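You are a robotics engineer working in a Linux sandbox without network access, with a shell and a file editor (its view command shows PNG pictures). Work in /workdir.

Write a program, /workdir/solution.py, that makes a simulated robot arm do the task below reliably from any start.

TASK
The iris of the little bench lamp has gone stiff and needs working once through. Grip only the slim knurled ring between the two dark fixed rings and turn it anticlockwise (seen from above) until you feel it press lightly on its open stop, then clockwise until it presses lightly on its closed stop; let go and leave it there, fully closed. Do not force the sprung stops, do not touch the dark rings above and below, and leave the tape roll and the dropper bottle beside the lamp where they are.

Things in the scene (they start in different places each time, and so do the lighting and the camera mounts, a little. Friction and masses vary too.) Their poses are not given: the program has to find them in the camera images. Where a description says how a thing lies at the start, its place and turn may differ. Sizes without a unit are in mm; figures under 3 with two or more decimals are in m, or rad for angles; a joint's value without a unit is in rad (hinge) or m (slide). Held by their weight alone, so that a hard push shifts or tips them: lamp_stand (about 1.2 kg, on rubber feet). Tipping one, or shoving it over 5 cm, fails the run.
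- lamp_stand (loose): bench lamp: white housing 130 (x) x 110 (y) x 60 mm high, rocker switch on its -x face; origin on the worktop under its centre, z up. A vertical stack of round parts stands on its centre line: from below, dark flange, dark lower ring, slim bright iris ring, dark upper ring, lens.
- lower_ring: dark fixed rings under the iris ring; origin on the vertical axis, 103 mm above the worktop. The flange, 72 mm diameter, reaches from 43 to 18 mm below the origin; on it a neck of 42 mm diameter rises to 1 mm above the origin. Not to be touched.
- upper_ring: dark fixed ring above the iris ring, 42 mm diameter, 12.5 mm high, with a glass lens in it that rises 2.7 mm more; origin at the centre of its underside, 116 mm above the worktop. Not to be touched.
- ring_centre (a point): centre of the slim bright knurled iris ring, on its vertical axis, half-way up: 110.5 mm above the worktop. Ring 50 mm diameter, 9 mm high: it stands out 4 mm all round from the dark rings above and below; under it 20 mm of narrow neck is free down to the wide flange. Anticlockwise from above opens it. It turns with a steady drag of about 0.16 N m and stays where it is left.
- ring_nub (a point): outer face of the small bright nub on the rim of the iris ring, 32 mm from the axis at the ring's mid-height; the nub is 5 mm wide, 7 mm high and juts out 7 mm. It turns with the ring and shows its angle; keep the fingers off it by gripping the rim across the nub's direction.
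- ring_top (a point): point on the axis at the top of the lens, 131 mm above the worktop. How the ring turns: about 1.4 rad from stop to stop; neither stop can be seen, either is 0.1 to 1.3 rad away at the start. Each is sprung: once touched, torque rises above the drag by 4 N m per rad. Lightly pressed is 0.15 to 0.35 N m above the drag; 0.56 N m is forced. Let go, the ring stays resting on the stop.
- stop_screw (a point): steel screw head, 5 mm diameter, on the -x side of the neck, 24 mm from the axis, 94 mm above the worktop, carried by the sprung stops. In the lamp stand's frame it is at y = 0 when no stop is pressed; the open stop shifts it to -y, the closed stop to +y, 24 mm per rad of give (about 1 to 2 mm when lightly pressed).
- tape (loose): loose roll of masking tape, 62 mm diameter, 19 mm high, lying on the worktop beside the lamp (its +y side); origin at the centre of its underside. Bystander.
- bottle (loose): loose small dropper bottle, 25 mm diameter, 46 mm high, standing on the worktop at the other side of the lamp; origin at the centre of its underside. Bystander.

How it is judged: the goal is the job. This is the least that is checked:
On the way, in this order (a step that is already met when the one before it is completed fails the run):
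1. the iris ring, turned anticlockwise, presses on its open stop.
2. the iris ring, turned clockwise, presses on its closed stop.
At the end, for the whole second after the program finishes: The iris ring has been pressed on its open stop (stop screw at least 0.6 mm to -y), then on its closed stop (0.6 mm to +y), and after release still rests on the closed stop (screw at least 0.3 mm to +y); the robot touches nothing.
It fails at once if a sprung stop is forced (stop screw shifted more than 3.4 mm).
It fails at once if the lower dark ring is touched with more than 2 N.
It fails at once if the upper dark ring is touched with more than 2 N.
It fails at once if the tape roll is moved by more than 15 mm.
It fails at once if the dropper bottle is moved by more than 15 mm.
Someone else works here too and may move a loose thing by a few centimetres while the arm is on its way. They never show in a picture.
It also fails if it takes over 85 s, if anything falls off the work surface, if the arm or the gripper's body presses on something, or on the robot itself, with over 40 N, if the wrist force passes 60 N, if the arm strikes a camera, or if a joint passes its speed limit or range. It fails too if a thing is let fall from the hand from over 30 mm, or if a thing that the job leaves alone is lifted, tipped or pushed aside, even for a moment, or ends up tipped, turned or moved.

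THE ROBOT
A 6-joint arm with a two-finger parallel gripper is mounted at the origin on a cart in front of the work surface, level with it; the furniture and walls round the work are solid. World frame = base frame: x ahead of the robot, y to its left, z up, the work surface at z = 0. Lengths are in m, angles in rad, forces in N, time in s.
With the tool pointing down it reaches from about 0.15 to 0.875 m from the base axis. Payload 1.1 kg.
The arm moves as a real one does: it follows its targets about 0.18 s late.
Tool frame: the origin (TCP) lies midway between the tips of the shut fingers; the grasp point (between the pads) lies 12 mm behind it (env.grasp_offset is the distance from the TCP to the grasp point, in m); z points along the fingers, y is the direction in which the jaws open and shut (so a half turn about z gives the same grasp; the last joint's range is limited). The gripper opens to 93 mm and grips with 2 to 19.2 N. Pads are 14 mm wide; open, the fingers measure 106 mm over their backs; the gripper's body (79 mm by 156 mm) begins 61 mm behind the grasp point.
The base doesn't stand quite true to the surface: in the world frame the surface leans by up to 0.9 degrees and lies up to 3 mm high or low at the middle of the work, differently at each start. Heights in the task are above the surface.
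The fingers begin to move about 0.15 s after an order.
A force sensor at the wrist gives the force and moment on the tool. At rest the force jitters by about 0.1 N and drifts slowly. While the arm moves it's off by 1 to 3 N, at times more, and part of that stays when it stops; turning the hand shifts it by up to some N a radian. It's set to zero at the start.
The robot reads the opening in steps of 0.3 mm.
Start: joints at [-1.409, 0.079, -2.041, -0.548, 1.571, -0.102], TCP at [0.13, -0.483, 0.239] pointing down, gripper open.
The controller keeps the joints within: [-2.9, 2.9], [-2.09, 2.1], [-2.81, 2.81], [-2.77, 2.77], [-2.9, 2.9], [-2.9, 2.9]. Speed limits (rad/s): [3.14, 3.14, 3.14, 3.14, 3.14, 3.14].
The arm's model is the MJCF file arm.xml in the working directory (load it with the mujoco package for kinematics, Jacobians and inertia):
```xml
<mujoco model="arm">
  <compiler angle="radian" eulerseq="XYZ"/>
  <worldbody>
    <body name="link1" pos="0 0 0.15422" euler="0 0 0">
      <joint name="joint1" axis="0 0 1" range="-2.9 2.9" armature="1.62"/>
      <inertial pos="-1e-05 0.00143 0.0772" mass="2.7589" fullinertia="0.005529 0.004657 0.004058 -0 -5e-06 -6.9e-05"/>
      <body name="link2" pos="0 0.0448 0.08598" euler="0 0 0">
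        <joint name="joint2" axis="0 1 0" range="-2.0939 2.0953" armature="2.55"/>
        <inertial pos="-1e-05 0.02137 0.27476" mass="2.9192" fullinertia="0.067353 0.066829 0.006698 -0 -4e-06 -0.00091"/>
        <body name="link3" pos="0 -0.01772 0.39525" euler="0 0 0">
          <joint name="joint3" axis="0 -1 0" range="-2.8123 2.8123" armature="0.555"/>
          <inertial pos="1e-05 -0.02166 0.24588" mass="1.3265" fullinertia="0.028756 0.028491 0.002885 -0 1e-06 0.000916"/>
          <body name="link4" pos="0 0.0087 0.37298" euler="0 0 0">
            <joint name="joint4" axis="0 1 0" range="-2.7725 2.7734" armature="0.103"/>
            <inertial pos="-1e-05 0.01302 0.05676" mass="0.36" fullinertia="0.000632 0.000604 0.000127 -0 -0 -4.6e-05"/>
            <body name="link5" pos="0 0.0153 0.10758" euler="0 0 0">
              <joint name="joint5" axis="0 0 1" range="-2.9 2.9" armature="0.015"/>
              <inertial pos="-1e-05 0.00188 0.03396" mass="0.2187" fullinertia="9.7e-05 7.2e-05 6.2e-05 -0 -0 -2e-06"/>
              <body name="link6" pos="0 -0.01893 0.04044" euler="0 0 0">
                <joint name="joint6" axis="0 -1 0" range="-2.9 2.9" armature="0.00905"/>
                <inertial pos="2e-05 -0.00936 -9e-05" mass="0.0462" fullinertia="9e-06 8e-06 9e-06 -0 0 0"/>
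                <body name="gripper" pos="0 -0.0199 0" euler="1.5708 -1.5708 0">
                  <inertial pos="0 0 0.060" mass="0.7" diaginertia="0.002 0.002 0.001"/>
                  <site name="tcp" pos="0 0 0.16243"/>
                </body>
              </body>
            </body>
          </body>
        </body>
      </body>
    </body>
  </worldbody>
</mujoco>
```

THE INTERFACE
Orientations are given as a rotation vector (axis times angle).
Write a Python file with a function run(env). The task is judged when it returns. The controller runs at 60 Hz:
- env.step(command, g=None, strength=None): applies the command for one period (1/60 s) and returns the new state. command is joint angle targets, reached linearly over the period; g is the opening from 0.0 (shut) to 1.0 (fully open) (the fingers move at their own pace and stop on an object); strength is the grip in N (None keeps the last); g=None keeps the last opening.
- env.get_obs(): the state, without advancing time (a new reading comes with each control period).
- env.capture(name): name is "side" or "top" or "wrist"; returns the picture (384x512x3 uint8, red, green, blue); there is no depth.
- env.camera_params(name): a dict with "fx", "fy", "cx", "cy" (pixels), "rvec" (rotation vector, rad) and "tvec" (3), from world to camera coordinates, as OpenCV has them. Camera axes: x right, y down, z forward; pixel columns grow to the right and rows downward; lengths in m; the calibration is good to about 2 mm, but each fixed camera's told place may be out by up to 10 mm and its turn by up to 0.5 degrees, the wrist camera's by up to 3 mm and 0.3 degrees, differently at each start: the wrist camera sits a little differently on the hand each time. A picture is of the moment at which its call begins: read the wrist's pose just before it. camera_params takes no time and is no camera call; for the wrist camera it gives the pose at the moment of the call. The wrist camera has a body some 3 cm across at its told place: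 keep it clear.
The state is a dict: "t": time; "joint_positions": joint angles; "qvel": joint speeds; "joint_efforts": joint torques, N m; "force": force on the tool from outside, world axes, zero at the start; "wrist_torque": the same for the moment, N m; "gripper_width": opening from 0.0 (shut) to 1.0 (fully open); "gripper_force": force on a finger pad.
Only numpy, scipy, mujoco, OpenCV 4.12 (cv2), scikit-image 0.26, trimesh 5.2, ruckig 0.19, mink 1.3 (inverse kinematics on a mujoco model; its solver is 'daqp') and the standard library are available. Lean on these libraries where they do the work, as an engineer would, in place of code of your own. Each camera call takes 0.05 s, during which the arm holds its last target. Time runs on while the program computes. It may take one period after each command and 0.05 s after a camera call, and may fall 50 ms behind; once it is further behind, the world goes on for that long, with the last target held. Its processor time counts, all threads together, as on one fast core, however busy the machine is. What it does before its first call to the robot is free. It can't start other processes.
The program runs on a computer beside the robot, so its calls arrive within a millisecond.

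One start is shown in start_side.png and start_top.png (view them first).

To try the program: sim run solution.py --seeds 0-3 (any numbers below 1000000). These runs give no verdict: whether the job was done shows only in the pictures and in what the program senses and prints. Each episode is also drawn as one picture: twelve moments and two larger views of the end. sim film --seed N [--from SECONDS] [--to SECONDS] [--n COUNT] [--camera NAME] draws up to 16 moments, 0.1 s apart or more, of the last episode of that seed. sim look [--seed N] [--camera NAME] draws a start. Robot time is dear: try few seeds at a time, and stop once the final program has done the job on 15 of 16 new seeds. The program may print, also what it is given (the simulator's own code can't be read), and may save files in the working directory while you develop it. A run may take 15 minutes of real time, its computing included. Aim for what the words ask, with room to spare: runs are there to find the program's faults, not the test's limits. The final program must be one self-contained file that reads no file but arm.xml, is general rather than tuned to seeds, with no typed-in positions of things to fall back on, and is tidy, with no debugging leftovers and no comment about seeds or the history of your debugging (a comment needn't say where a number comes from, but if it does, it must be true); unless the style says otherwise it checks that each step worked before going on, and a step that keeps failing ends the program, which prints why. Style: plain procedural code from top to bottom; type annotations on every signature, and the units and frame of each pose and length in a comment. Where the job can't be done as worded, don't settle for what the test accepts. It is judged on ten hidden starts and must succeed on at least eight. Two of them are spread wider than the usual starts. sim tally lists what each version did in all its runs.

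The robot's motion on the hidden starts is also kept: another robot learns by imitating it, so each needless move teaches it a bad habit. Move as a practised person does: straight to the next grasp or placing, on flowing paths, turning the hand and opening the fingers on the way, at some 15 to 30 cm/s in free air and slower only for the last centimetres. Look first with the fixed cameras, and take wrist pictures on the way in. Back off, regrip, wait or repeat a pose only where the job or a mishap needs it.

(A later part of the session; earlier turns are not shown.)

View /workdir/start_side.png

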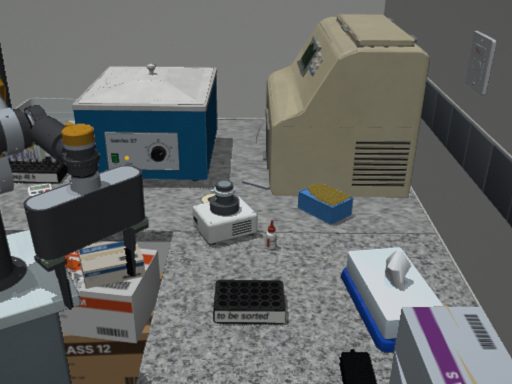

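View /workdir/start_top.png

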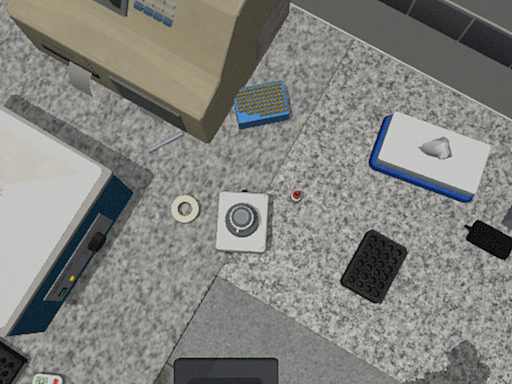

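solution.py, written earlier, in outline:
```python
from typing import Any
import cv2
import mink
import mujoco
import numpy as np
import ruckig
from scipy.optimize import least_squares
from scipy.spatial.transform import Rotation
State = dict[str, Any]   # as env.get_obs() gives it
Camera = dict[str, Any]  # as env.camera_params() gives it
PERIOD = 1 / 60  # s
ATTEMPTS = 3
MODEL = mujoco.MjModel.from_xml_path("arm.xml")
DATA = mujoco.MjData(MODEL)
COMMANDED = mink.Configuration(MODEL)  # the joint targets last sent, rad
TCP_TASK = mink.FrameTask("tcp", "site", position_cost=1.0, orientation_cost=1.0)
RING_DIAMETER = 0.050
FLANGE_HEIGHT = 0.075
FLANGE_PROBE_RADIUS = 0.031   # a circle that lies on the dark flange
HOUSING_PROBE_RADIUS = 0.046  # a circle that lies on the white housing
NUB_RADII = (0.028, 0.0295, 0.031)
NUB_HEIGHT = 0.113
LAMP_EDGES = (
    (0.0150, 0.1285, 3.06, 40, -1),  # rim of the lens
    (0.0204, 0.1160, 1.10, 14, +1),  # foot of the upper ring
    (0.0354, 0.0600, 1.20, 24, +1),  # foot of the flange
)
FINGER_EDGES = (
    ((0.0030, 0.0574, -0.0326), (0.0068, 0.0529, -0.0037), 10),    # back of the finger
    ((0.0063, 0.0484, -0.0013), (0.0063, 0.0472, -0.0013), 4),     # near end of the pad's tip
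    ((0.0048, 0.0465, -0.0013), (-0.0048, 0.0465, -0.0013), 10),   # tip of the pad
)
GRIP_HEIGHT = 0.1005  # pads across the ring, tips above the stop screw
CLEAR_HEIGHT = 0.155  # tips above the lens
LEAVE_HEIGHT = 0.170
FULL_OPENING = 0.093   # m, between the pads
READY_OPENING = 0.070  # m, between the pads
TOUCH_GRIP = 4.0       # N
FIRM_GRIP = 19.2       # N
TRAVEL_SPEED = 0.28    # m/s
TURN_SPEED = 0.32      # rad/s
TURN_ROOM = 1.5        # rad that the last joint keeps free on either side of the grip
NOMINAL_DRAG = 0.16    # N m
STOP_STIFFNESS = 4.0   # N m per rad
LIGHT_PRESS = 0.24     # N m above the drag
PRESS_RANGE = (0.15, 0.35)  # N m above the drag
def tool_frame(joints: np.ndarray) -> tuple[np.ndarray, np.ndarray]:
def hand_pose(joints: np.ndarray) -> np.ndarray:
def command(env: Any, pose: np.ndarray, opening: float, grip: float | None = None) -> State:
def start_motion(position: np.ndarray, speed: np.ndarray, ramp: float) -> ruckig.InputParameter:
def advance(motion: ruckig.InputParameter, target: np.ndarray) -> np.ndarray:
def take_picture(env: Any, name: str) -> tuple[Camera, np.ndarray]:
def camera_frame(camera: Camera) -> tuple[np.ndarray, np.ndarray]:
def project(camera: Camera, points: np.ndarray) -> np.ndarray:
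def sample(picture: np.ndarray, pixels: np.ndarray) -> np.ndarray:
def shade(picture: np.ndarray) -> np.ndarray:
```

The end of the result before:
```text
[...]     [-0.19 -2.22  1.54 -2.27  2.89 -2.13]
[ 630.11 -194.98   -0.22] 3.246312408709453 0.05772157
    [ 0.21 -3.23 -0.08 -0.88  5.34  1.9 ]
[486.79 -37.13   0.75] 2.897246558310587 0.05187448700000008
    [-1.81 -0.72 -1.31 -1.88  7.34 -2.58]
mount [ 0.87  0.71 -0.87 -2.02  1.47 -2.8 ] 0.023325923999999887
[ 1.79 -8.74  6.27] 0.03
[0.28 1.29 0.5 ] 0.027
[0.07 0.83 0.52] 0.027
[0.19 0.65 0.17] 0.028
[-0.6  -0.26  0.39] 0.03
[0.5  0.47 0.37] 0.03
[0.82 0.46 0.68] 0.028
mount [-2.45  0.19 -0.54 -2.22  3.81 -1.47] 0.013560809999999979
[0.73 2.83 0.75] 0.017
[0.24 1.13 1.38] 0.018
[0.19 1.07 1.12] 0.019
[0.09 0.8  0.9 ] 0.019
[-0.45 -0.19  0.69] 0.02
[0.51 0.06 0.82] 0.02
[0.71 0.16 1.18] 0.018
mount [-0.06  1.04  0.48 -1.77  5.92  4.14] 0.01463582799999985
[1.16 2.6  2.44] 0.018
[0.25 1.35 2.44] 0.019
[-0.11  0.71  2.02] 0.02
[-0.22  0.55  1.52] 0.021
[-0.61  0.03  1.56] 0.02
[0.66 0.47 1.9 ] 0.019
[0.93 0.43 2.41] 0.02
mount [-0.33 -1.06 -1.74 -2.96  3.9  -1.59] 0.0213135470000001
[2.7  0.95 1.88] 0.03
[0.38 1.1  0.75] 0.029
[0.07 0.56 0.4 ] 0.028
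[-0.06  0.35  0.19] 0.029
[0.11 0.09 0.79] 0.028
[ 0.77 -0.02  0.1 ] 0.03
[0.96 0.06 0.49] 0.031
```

```bash
cd /workdir; cat > dev/wrap.py <<'E'

import pickle
_run=run;_loc=locate_lamp;_mm=measure_mount
class Spy:
    def __init__(s,e): s.e=e;s.log=[];s.pics=[];s.ev=[]
    def __getattr__(s,n): return getattr(s.e,n)
    def step(s,q,g=None,st=None):
        o=s.e.step(q,g,st);s.log.append((q.copy(),g,st,o));return o
    def capture(s,n):
        o=s.e.get_obs();c=s.e.camera_params(n);im=s.e.capture(n);s.pics.append((n,o,c,im));return im
def run(env):
    global locate_lamp,measure_mount
    s=Spy(env)
    def locate_lamp(c,p,g):
        r=_loc(c,p,g);o=s.pics[-1][1];s.ev.append((round(o['t'],2),(hand_pose(o['joint_positions'])*1e3).round(0),None if r is None else (r*1e3).round(1)));return r
    def measure_mount(*a):
        r=_mm(*a);s.ev.append(('mount',None if r is None else (r*1e3).round(1)));return r
    try:_run(s)
    finally:
        for e in s.ev: print(*e)
        s.capture('wrist');k='dev/r_%05d.pkl'%(abs(s.pics[0][2]['tvec'][0])*1e7%1e5);print(k);pickle.dump((s.log,s.pics,s.ev),open(k,'wb'))
E
cat > dev/plot.py <<'E'
import sys;sys.path.insert(0,'.')
from solution import *
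import pickle
cols=[]
for f in sys.argv[1:]:
    log,pics,ev=pickle.load(open(f,'rb'));t=np.array([l[3]['t'] for l in log]);A=np.array([hand_pose(l[3]['joint_positions']) for l in log]);C=np.array([hand_pose(l[0]) for l in log])
    g=lambda k:np.array([l[3][k] for l in log]);i0=np.argmax(g('gripper_force')>1);W=1900//max(2,len(sys.argv)-1)
    v=np.linalg.norm(np.gradient(A[:,:3],t,axis=0),axis=1)
    P=[('speed,z',np.c_[v,A[:,2]],0,.4),('yaw',A[:,3:],-2,2),('Tz',g('wrist_torque')[:,2:],-.6,.6),('F',g('force'),-8,8),('dxyz mm',(A[:,:3]-A[i0,:3])*1e3,-2,2),('grip N, width-45',np.c_[g('gripper_force'),g('gripper_width')*93-45],0,28)]
    ims=[]
    for n,Y,a,b in P:
        im=np.full((190,W,3),255,np.uint8)
        for s in range(int(t[-1])+1): cv2.line(im,(int(s/t[-1]*W),0),(int(s/t[-1]*W),190),(230,230,230))
        for s in range(4): cv2.line(im,(0,s*190//4),(W,s*190//4),(210,210,210) if s else (0,0,0))
        for y,c in zip(Y.T,[(0,0,220),(0,150,0),(220,0,0)]): cv2.polylines(im,[np.c_[t/t[-1]*W,np.clip((b-y)/(b-a)*190,-5,195)].astype(np.int32)],False,c)
        cv2.putText(im,f'{n} [{a},{b}]',(4,14),0,.45,(0,0,0));ims.append(im)
    cols.append(np.vstack(ims))
cv2.imwrite('dev/o.png',np.hstack(cols))
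E
cat solution.py dev/wrap.py > dev/t.py; sim run dev/t.py --seeds 0-1; python dev/plot.py dev/r_*.pkl
```

View /workdir/dev/o.png

```text
seed 0: ran (18.94 s, 0.07 s of it while the program computed)
  peaks (forces smoothed over 0.04 s; joint_speed as a share of its limit): {'wrist_N': 10.62, 'joint_speed': 0.22}
  printed:
    open stop pressed with 0.23 N m above the drag after 1.29 rad
    closed stop pressed with 0.23 N m above the drag after 1.62 rad
    0.0 [  130.  -482.   238. -1307.] [493.8 -61.2   2.5]
    mount [ 0.8  0.6 -0.9 -2.5  1.8 -2.8]
    2.21 [ 422. -144.  238. -926.] [490.4 -67.    8.3]
    mount [ 0.8  0.6 -0.8 -2.7  1.8 -2.7]
    2.56 [ 473.  -85.  235. -866.] None
    2.91 [ 493.  -64.  203. -829.] [489.1 -56.9   2.9]
    3.26 [ 491.  -64.  167. -806.] [489.  -56.9   2.8]
    3.62 [ 490.  -57.  157. -803.] [488.9 -57.1   2.8]
    3.98 [ 489.  -57.  128. -803.] [488.7 -57.2   2.6]
    dev/r_61592.pkl
seed 1: ran (16.53 s)
  peaks (forces smoothed over 0.04 s; joint_speed as a share of its limit): {'wrist_N': 6.87, 'joint_speed': 0.2}
  printed:
    open stop pressed with 0.23 N m above the drag after 0.54 rad
    closed stop pressed with 0.22 N m above the drag after 1.61 rad
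    0.0 [  130.  -482.   238. -1307.] [ 534.4 -126.5    1.1]
    mount [-2.5  0.2 -0.5 -2.1  3.9 -1.4]
    2.08 [ 455. -196.  238.  377.] [ 544.1 -144.9    1.7]
    mount [-2.5  0.2 -0.5 -2.2  4.  -1.7]
    2.43 [ 512. -145.  235.  681.] [ 543.9 -141.2    1.3]
    2.78 [ 536. -129.  204.  794.] [ 5.438e+02 -1.432e+02 -1.000e-01]
    3.13 [ 543. -140.  161.  800.] [ 5.437e+02 -1.433e+02 -1.000e-01]
    3.5 [ 544. -143.  117.  803.] [ 5.439e+02 -1.439e+02 -2.000e-01]
    dev/r_75347.pkl
seed 0 drawn, picture: /workdir/pics/film_14_0.png
seed 1 drawn, picture: /workdir/pics/film_14_1.png
2 run
```

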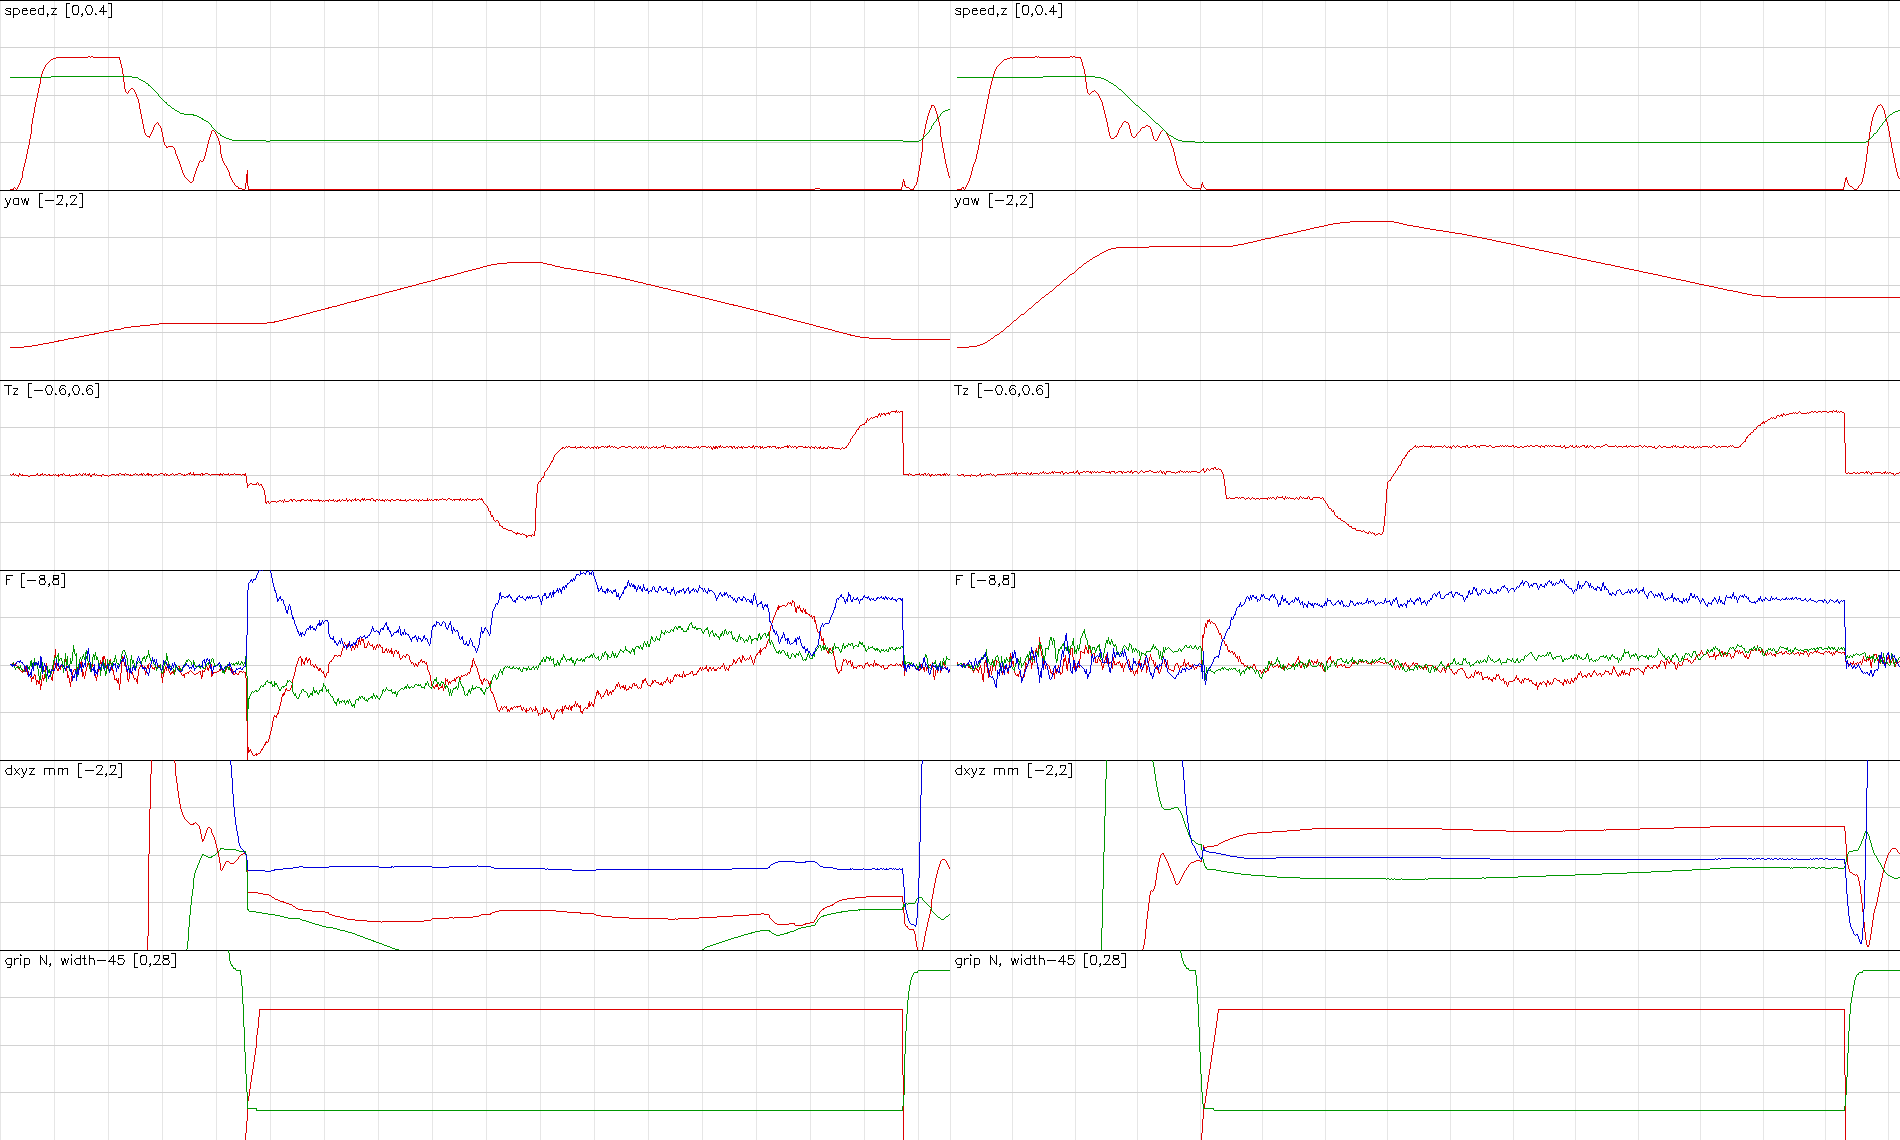

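```bash
cd /workdir; cat > dev/f.py <<'E'
import sys;sys.path.insert(0,'.')
from solution import *
import pickle
np.set_printoptions(precision=2,suppress=True,linewidth=170)
rows=[]
for f in sys.argv[1:]:
    log,pics,ev=pickle.load(open(f,'rb'));L=ev[-1][2];i0=np.argmax([l[3]['gripper_force']>1 for l in log])
    for i in list(range(i0-24,i0+24,3))+list(range(i0+24,len(log),40)):
        q,g,s,o=log[i];a=hand_pose(o['joint_positions']);print(round(o['t'],2),hand_pose(q)[:3]*1e3-L,a[:3]*1e3-L,a[3].round(2),tool_frame(o['joint_positions'])[1][:2,2]*1e3,o['force'],round(g*93),round(o['gripper_width']*93,1),round(o['gripper_force'],1))
    print();rows+= [np.hstack([pics[i][3] for i in (2,3,-2,-1)])]
cv2.imwrite('dev/o2.png',np.vstack(rows)[...,::-1])
E
python dev/f.py dev/r_*.pkl
```

View /workdir/dev/o2.png

```text
4.16 [  0.03   0.   100.77] [ -0.03   0.23 108.19] -0.8 [-1.68  0.38] [-0.46 -0.73 -0.31] 70 83.0 0.0
4.21 [  0.03   0.   100.47] [  0.04   0.21 105.65] -0.8 [-1.12  0.26] [-0.14  0.01 -0.07] 70 74.6 0.0
4.26 [  0.03   0.   100.46] [  0.01   0.22 103.67] -0.8 [-0.97  0.22] [-0.12 -0.39 -0.  ] 70 71.5 0.0
4.31 [  0.03   0.   100.46] [ -0.01   0.22 102.34] -0.8 [-0.81  0.19] [-0.38  0.07 -0.7 ] 70 70.6 0.0
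4.36 [  0.03   0.   100.46] [  0.04   0.21 101.61] -0.8 [-0.45  0.11] [-0.69  0.09 -0.6 ] 46 70.3 0.0
4.41 [  0.03   0.   100.46] [  0.11   0.2  101.25] -0.8 [-0.    0.01] [-0.69  0.25 -0.28] 46 70.0 0.0
4.46 [  0.03   0.   100.46] [  0.17   0.18 101.08] -0.8 [ 0.36 -0.08] [-0.54  0.08 -0.25] 46 70.0 0.0
4.51 [  0.03   0.   100.46] [  0.21   0.18 100.99] -0.8 [ 0.58 -0.12] [-0.58 -0.06 -0.24] 0 63.4 0.0
4.56 [  0.03   0.   100.46] [  0.18   0.11 100.9 ] -0.8 [ 0.51 -0.51] [-1.49  1.5   1.13] 0 53.2 1.8
4.61 [ -0.09  -0.05 100.46] [ -0.6   -1.05 100.58] -0.8 [-1.61 -5.62] [-6.95 -2.85  6.86] 0 49.6 6.0
4.66 [ -0.27  -0.13 100.46] [ -0.61  -1.09 100.57] -0.8 [-1.58 -5.52] [-7.36 -2.39  7.22] 0 49.6 9.0
4.71 [ -0.45  -0.19 100.46] [ -0.6   -1.09 100.58] -0.8 [-1.53 -5.5 ] [-7.6  -2.24  7.23] 0 49.6 12.0
4.76 [ -0.64  -0.26 100.46] [ -0.62  -1.1  100.57] -0.8 [-1.39 -5.4 ] [-7.47 -2.18  7.43] 0 49.3 15.0
4.81 [ -0.81  -0.32 100.46] [ -0.63  -1.11 100.57] -0.8 [-1.13 -5.28] [-7.47 -2.1   7.93] 0 49.3 19.2
4.86 [ -0.97  -0.37 100.46] [ -0.64  -1.12 100.57] -0.8 [-0.87 -5.1 ] [-7.14 -1.84  8.08] 0 49.3 19.2
4.91 [ -1.11  -0.41 100.46] [ -0.65  -1.13 100.56] -0.8 [-0.6  -4.91] [-6.56 -1.64  8.3 ] 0 49.3 19.2
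4.96 [ -1.25  -0.45 100.46] [ -0.66  -1.13 100.56] -0.8 [-0.34 -4.71] [-6.55 -1.33  8.63] 0 49.3 19.2
5.62 [ -1.7   -0.84 100.46] [ -0.98  -1.27 100.65] -0.62 [ 1.23 -2.3 ] [ 0.15 -2.08  2.56] 0 49.3 19.2
6.29 [ -1.56  -1.28 100.46] [ -1.13  -1.47 100.66] -0.42 [ 1.31 -1.15] [ 0.78 -3.26  2.03] 0 49.3 19.2
6.96 [ -1.01  -2.03 100.46] [ -1.22  -1.72 100.65] -0.22 [1.04 0.05] [ 1.34 -2.8   2.8 ] 0 49.3 19.2
7.62 [ -0.67  -2.48 100.46] [ -1.22  -2.   100.65] -0.02 [0.2  0.62] [ 0.15 -1.82  1.94] 0 49.3 19.2
8.29 [ -0.67  -2.67 100.46] [ -1.15  -2.27 100.65] 0.18 [-0.13  0.72] [-1.21 -1.79  3.02] 0 49.3 19.2
8.96 [ -0.7   -2.95 100.46] [ -1.08  -2.52 100.65] 0.38 [-0.04  0.75] [-1.34 -2.32  2.74] 0 49.3 19.2
9.62 [ -1.14  -3.1  100.46] [ -1.    -2.64 100.61] 0.48 [0.01 1.12] [-3.45 -0.18  5.83] 0 49.3 19.2
10.29 [ -1.82  -3.12 100.46] [ -1.   -2.6 100.6] 0.4 [0.06 1.5 ] [-4.02  0.03  6.13] 0 49.3 19.2
10.96 [ -2.41  -3.06 100.46] [ -1.06  -2.46 100.57] 0.26 [1.06 1.85] [-3.16  0.91  7.64] 0 49.3 19.2
11.62 [ -2.53  -3.02 100.46] [ -1.15  -2.28 100.59] 0.11 [1.4  2.48] [-2.1   1.24  6.81] 0 49.3 19.2
12.29 [ -2.6   -2.86 100.46] [ -1.17  -2.09 100.6 ] -0.07 [1.55 3.34] [-1.58  2.64  6.28] 0 49.3 19.2
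12.96 [ -2.66  -2.29 100.46] [ -1.15  -1.91 100.6 ] -0.25 [1.91 4.11] [-0.37  3.1   6.67] 0 49.3 19.2
13.62 [ -2.58  -1.86 100.46] [ -1.1   -1.64 100.61] -0.43 [1.9  3.86] [0.12 2.09 5.33] 0 49.3 19.2
14.29 [ -2.28  -1.49 100.46] [ -1.18  -1.53 100.69] -0.62 [1.87 1.96] [3.46 2.06 3.46] 0 49.3 19.2
14.96 [ -0.7   -1.25 100.46] [ -1.26  -1.4  100.76] -0.82 [1.28 0.36] [4.32 0.83 1.42] 0 49.3 19.2
15.62 [ -0.13  -1.09 100.46] [ -0.76  -1.09 100.6 ] -1.02 [-0.39 -0.2 ] [0.46 1.82 5.68] 0 49.3 19.2
16.29 [ -0.1   -1.03 100.46] [ -0.7   -1.04 100.61] -1.13 [-0.44 -0.44] [-0.06  1.24  5.64] 0 49.3 19.2
16.96 [ -0.1   -1.03 108.72] [-1.55 -0.89 99.39] -1.14 [-4.76  0.46] [-0.25 -0.19 -0.33] 70 69.7 0.0

3.63 [ -0.08   0.3  100.62] [ -0.29   0.74 106.17] 0.8 [-1.26  0.47] [ 0.16  1.17 -0.83] 70 79.4 0.0
3.68 [  0.     0.02 100.53] [ -0.19   0.66 104.16] 0.8 [-0.81  0.31] [-0.17  1.29 -0.66] 70 73.3 0.0
3.73 [  0.04  -0.02 100.53] [ -0.07   0.5  102.86] 0.8 [-0.33  0.14] [-0.    1.42 -0.36] 70 71.2 0.0
3.78 [  0.04  -0.02 100.53] [  0.04   0.32 102.06] 0.8 [ 0.06 -0.  ] [-0.01  1.6  -0.22] 46 70.3 0.0
3.83 [  0.04  -0.02 100.53] [  0.13   0.16 101.61] 0.8 [ 0.39 -0.13] [-0.16  1.49 -0.36] 46 70.0 0.0
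3.88 [  0.04  -0.02 100.53] [  0.19   0.05 101.36] 0.8 [ 0.63 -0.21] [ 0.02  1.37 -0.09] 46 70.0 0.0
3.93 [  0.04  -0.02 100.53] [  0.21  -0.   101.21] 0.8 [ 0.75 -0.26] [-0.32  1.48 -0.02] 46 68.8 0.0
3.98 [  0.04  -0.02 100.53] [  0.21  -0.03 101.09] 0.8 [ 0.77 -0.27] [-0.15  1.56  0.09] 0 59.8 0.0
4.03 [  0.04  -0.02 100.53] [  0.34  -0.25 101.13] 0.8 [ 1.13 -1.02] [ 2.51 -0.55 -1.13] 0 51.1 1.9
4.08 [  0.1   -0.07 100.53] [  0.49  -0.52 101.23] 0.8 [ 2.08 -1.56] [ 3.47 -1.2  -1.63] 0 49.6 6.0
4.13 [  0.19  -0.12 100.53] [  0.51  -0.55 101.19] 0.8 [ 2.13 -1.43] [ 3.62 -0.33 -0.43] 0 49.6 9.0
4.18 [  0.28  -0.17 100.53] [  0.52  -0.56 101.19] 0.8 [ 2.15 -1.41] [ 3.64 -0.51 -0.01] 0 49.6 12.0
4.23 [  0.37  -0.22 100.53] [  0.53  -0.56 101.18] 0.8 [ 2.16 -1.41] [ 3.54 -0.73  0.61] 0 49.3 15.0
4.28 [  0.45  -0.27 100.53] [  0.56  -0.58 101.17] 0.8 [ 2.15 -1.43] [ 2.92 -0.37  0.64] 0 49.3 19.2
4.33 [  0.5   -0.3  100.53] [  0.6   -0.59 101.15] 0.8 [ 2.04 -1.38] [ 2.43 -0.31  1.73] 0 49.3 19.2
4.38 [  0.53  -0.33 100.53] [  0.62  -0.6  101.13] 0.8 [ 1.78 -1.27] [ 1.96 -0.18  2.24] 0 49.3 19.2
4.43 [  0.56  -0.35 100.53] [  0.65  -0.61 101.12] 0.81 [ 1.59 -1.17] [ 1.47 -0.41  2.88] 0 49.3 19.2
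5.1 [  0.59  -0.57 100.53] [  0.82  -0.71 101.06] 0.98 [ 1.13 -0.74] [-0.13  0.3   5.4 ] 0 49.3 19.2
5.77 [  0.59  -0.61 100.53] [  0.88  -0.75 101.07] 1.18 [ 1.24 -0.67] [0.05 0.03 5.19] 0 49.3 19.2
6.43 [  0.59  -0.64 100.53] [  0.9   -0.76 101.07] 1.33 [ 1.33 -0.46] [0.23 0.65 5.37] 0 49.3 19.2
7.1 [  0.59  -0.65 100.53] [  0.9   -0.76 101.07] 1.32 [ 1.32 -0.48] [-0.14  0.03  5.32] 0 49.3 19.2
7.77 [  0.6   -0.74 100.53] [  0.89  -0.76 101.07] 1.16 [ 1.29 -0.49] [-0.12 -0.27  5.95] 0 49.3 19.2
8.43 [  0.58  -0.78 100.53] [  0.86  -0.74 101.05] 1.01 [ 1.14 -0.41] [-0.72  0.41  5.97] 0 49.3 19.2
9.1 [  0.55  -0.82 100.53] [  0.84  -0.71 101.03] 0.82 [ 1.05 -0.32] [-1.41  0.24  6.58] 0 49.3 19.2
9.77 [  0.5   -0.84 100.53] [  0.84  -0.69 101.03] 0.64 [ 1.08 -0.19] [-1.43  0.67  7.13] 0 49.3 19.2
10.43 [  0.49  -0.86 100.53] [  0.86  -0.65 101.03] 0.45 [ 1.17 -0.03] [-0.84  0.69  6.88] 0 49.3 19.2
11.1 [  0.49  -0.86 100.53] [  0.89  -0.62 101.04] 0.27 [1.26 0.12] [-0.46  0.7   6.04] 0 49.3 19.2
11.77 [  0.49  -0.86 100.53] [  0.91  -0.57 101.04] 0.08 [1.37 0.3 ] [0.44 0.95 5.61] 0 49.3 19.2
12.43 [  0.49  -0.86 100.53] [  0.94  -0.53 101.05] -0.11 [1.45 0.48] [0.82 0.84 5.66] 0 49.3 19.2
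13.1 [  0.49  -0.86 100.53] [  0.94  -0.53 101.05] -0.25 [1.44 0.46] [0.96 1.29 5.43] 0 49.3 19.2
13.77 [  0.49  -0.86 100.53] [  0.93  -0.53 101.04] -0.26 [1.43 0.45] [1.09 1.38 5.41] 0 49.3 19.2
14.43 [  0.49  -0.86 101.  ] [-0.07 -0.16 99.5 ] -0.27 [-2.86  2.16] [ 0.28  0.86 -0.25] 70 67.3 0.0
15.1 [  0.49  -0.86 170.03] [  0.48  -0.75 164.01] -0.27 [0.25 0.27] [ 0.05 -0.11  0.8 ] 70 70.0 0.0
```

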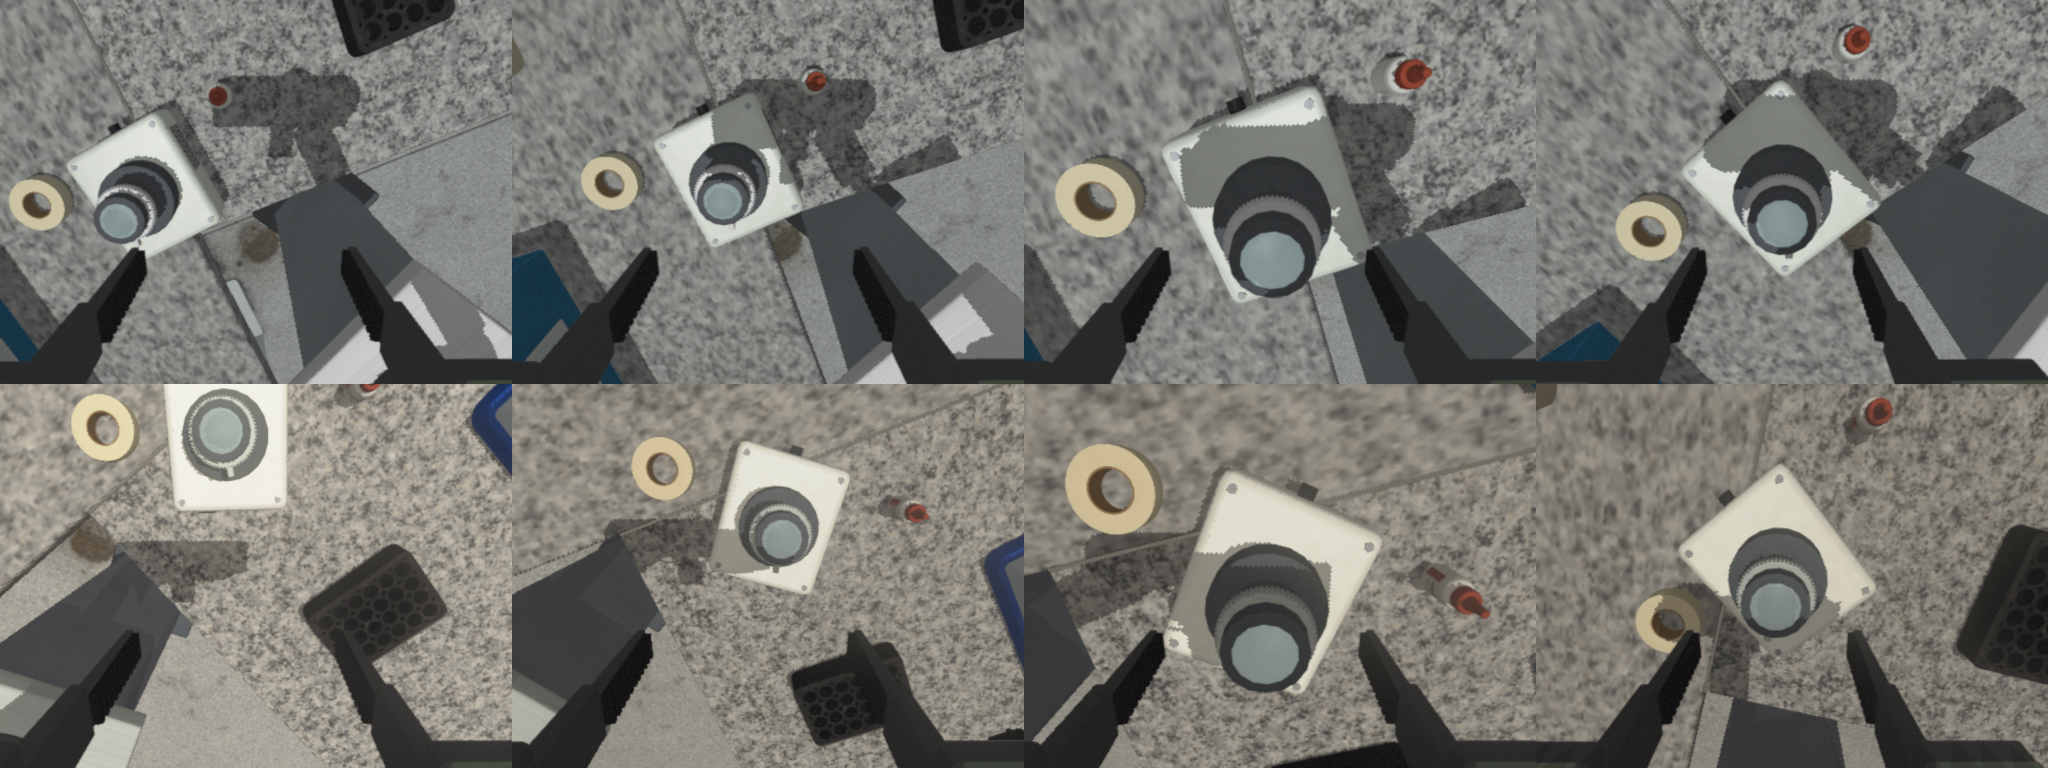

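```bash
cd /workdir; cat > dev/g.py <<'E'
import sys;sys.path.insert(0,'.')
from solution import *
import solution,pickle
np.set_printoptions(precision=2,suppress=True,linewidth=170)
G=lambda im:cv2.cvtColor(im.astype(np.float32),cv2.COLOR_RGB2GRAY)
last=[0]
def ls(*a,**k): last[0]=least_squares(*a,**k);return last[0]
solution.least_squares=ls
for f in sys.argv[1:]:
    log,pics,ev=pickle.load(open(f,'rb'));L=ev[-1][2]/1e3;m=[e[1] for e in ev if e[0]=='mount'][-1]/1e3
    for n,o,c,im in pics[2:]:
        p,a=tool_frame(o['joint_positions']);s=locate_lamp(remount(c,m),G(im),L);print(round(o['t'],2),s is not None,last[0].x*1e3,np.percentile(abs(last[0].fun),[50,75,90]),last[0].nfev,a.T@(camera_frame(c)[0]-p)*1e3)
E
python dev/g.py dev/r_*.pkl
```

```text
2.21 True [490.03 -67.02   8.27 -34.89  -7.84] [0.27 0.47 0.92] 4 [  82.27    5.8  -142.05]
2.56 False [486.34 -60.83   4.92  -6.98  23.22] [0.25 0.87 1.75] 2 [  82.27    5.8  -142.05]
2.91 True [489.08 -56.88   2.99  18.97  -1.75] [0.11 0.19 0.27] 3 [  82.27    5.8  -142.05]
3.26 True [488.96 -56.92   2.89  20.02  -2.03] [0.16 0.26 0.32] 3 [  82.27    5.8  -142.05]
3.62 True [488.89 -57.14   2.85  18.74  -2.1 ] [0.15 0.25 0.38] 3 [  82.27    5.8  -142.05]
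3.98 True [488.68 -57.22   2.6   18.44  -1.81] [0.15 0.28 0.37] 3 [  82.27    5.8  -142.05]
17.59 True [489.25 -57.23   2.83  17.86  -3.86] [0.14 0.26 0.28] 3 [  82.27    5.8  -142.05]
2.08 True [ 544.22 -144.92    1.66   -2.66   11.48] [0.21 0.39 0.73] 3 [  82.27    5.8  -142.05]
2.43 True [ 544.01 -142.05    1.42   13.     13.08] [0.2  0.39 0.65] 3 [  82.27    5.8  -142.05]
2.78 True [ 543.8  -143.14   -0.06    7.25   12.77] [0.14 0.22 0.36] 3 [  82.27    5.8  -142.05]
3.13 True [ 543.78 -143.28   -0.02    7.99   14.59] [0.18 0.26 0.43] 3 [  82.27    5.8  -142.05]
3.5 True [ 544.   -143.78   -0.15    6.25   13.82] [0.23 0.36 0.56] 3 [  82.27    5.8  -142.05]
15.18 True [ 543.93 -143.06    0.09    9.85   12.65] [0.15 0.22 0.33] 3 [  82.27    5.8  -142.05]
```

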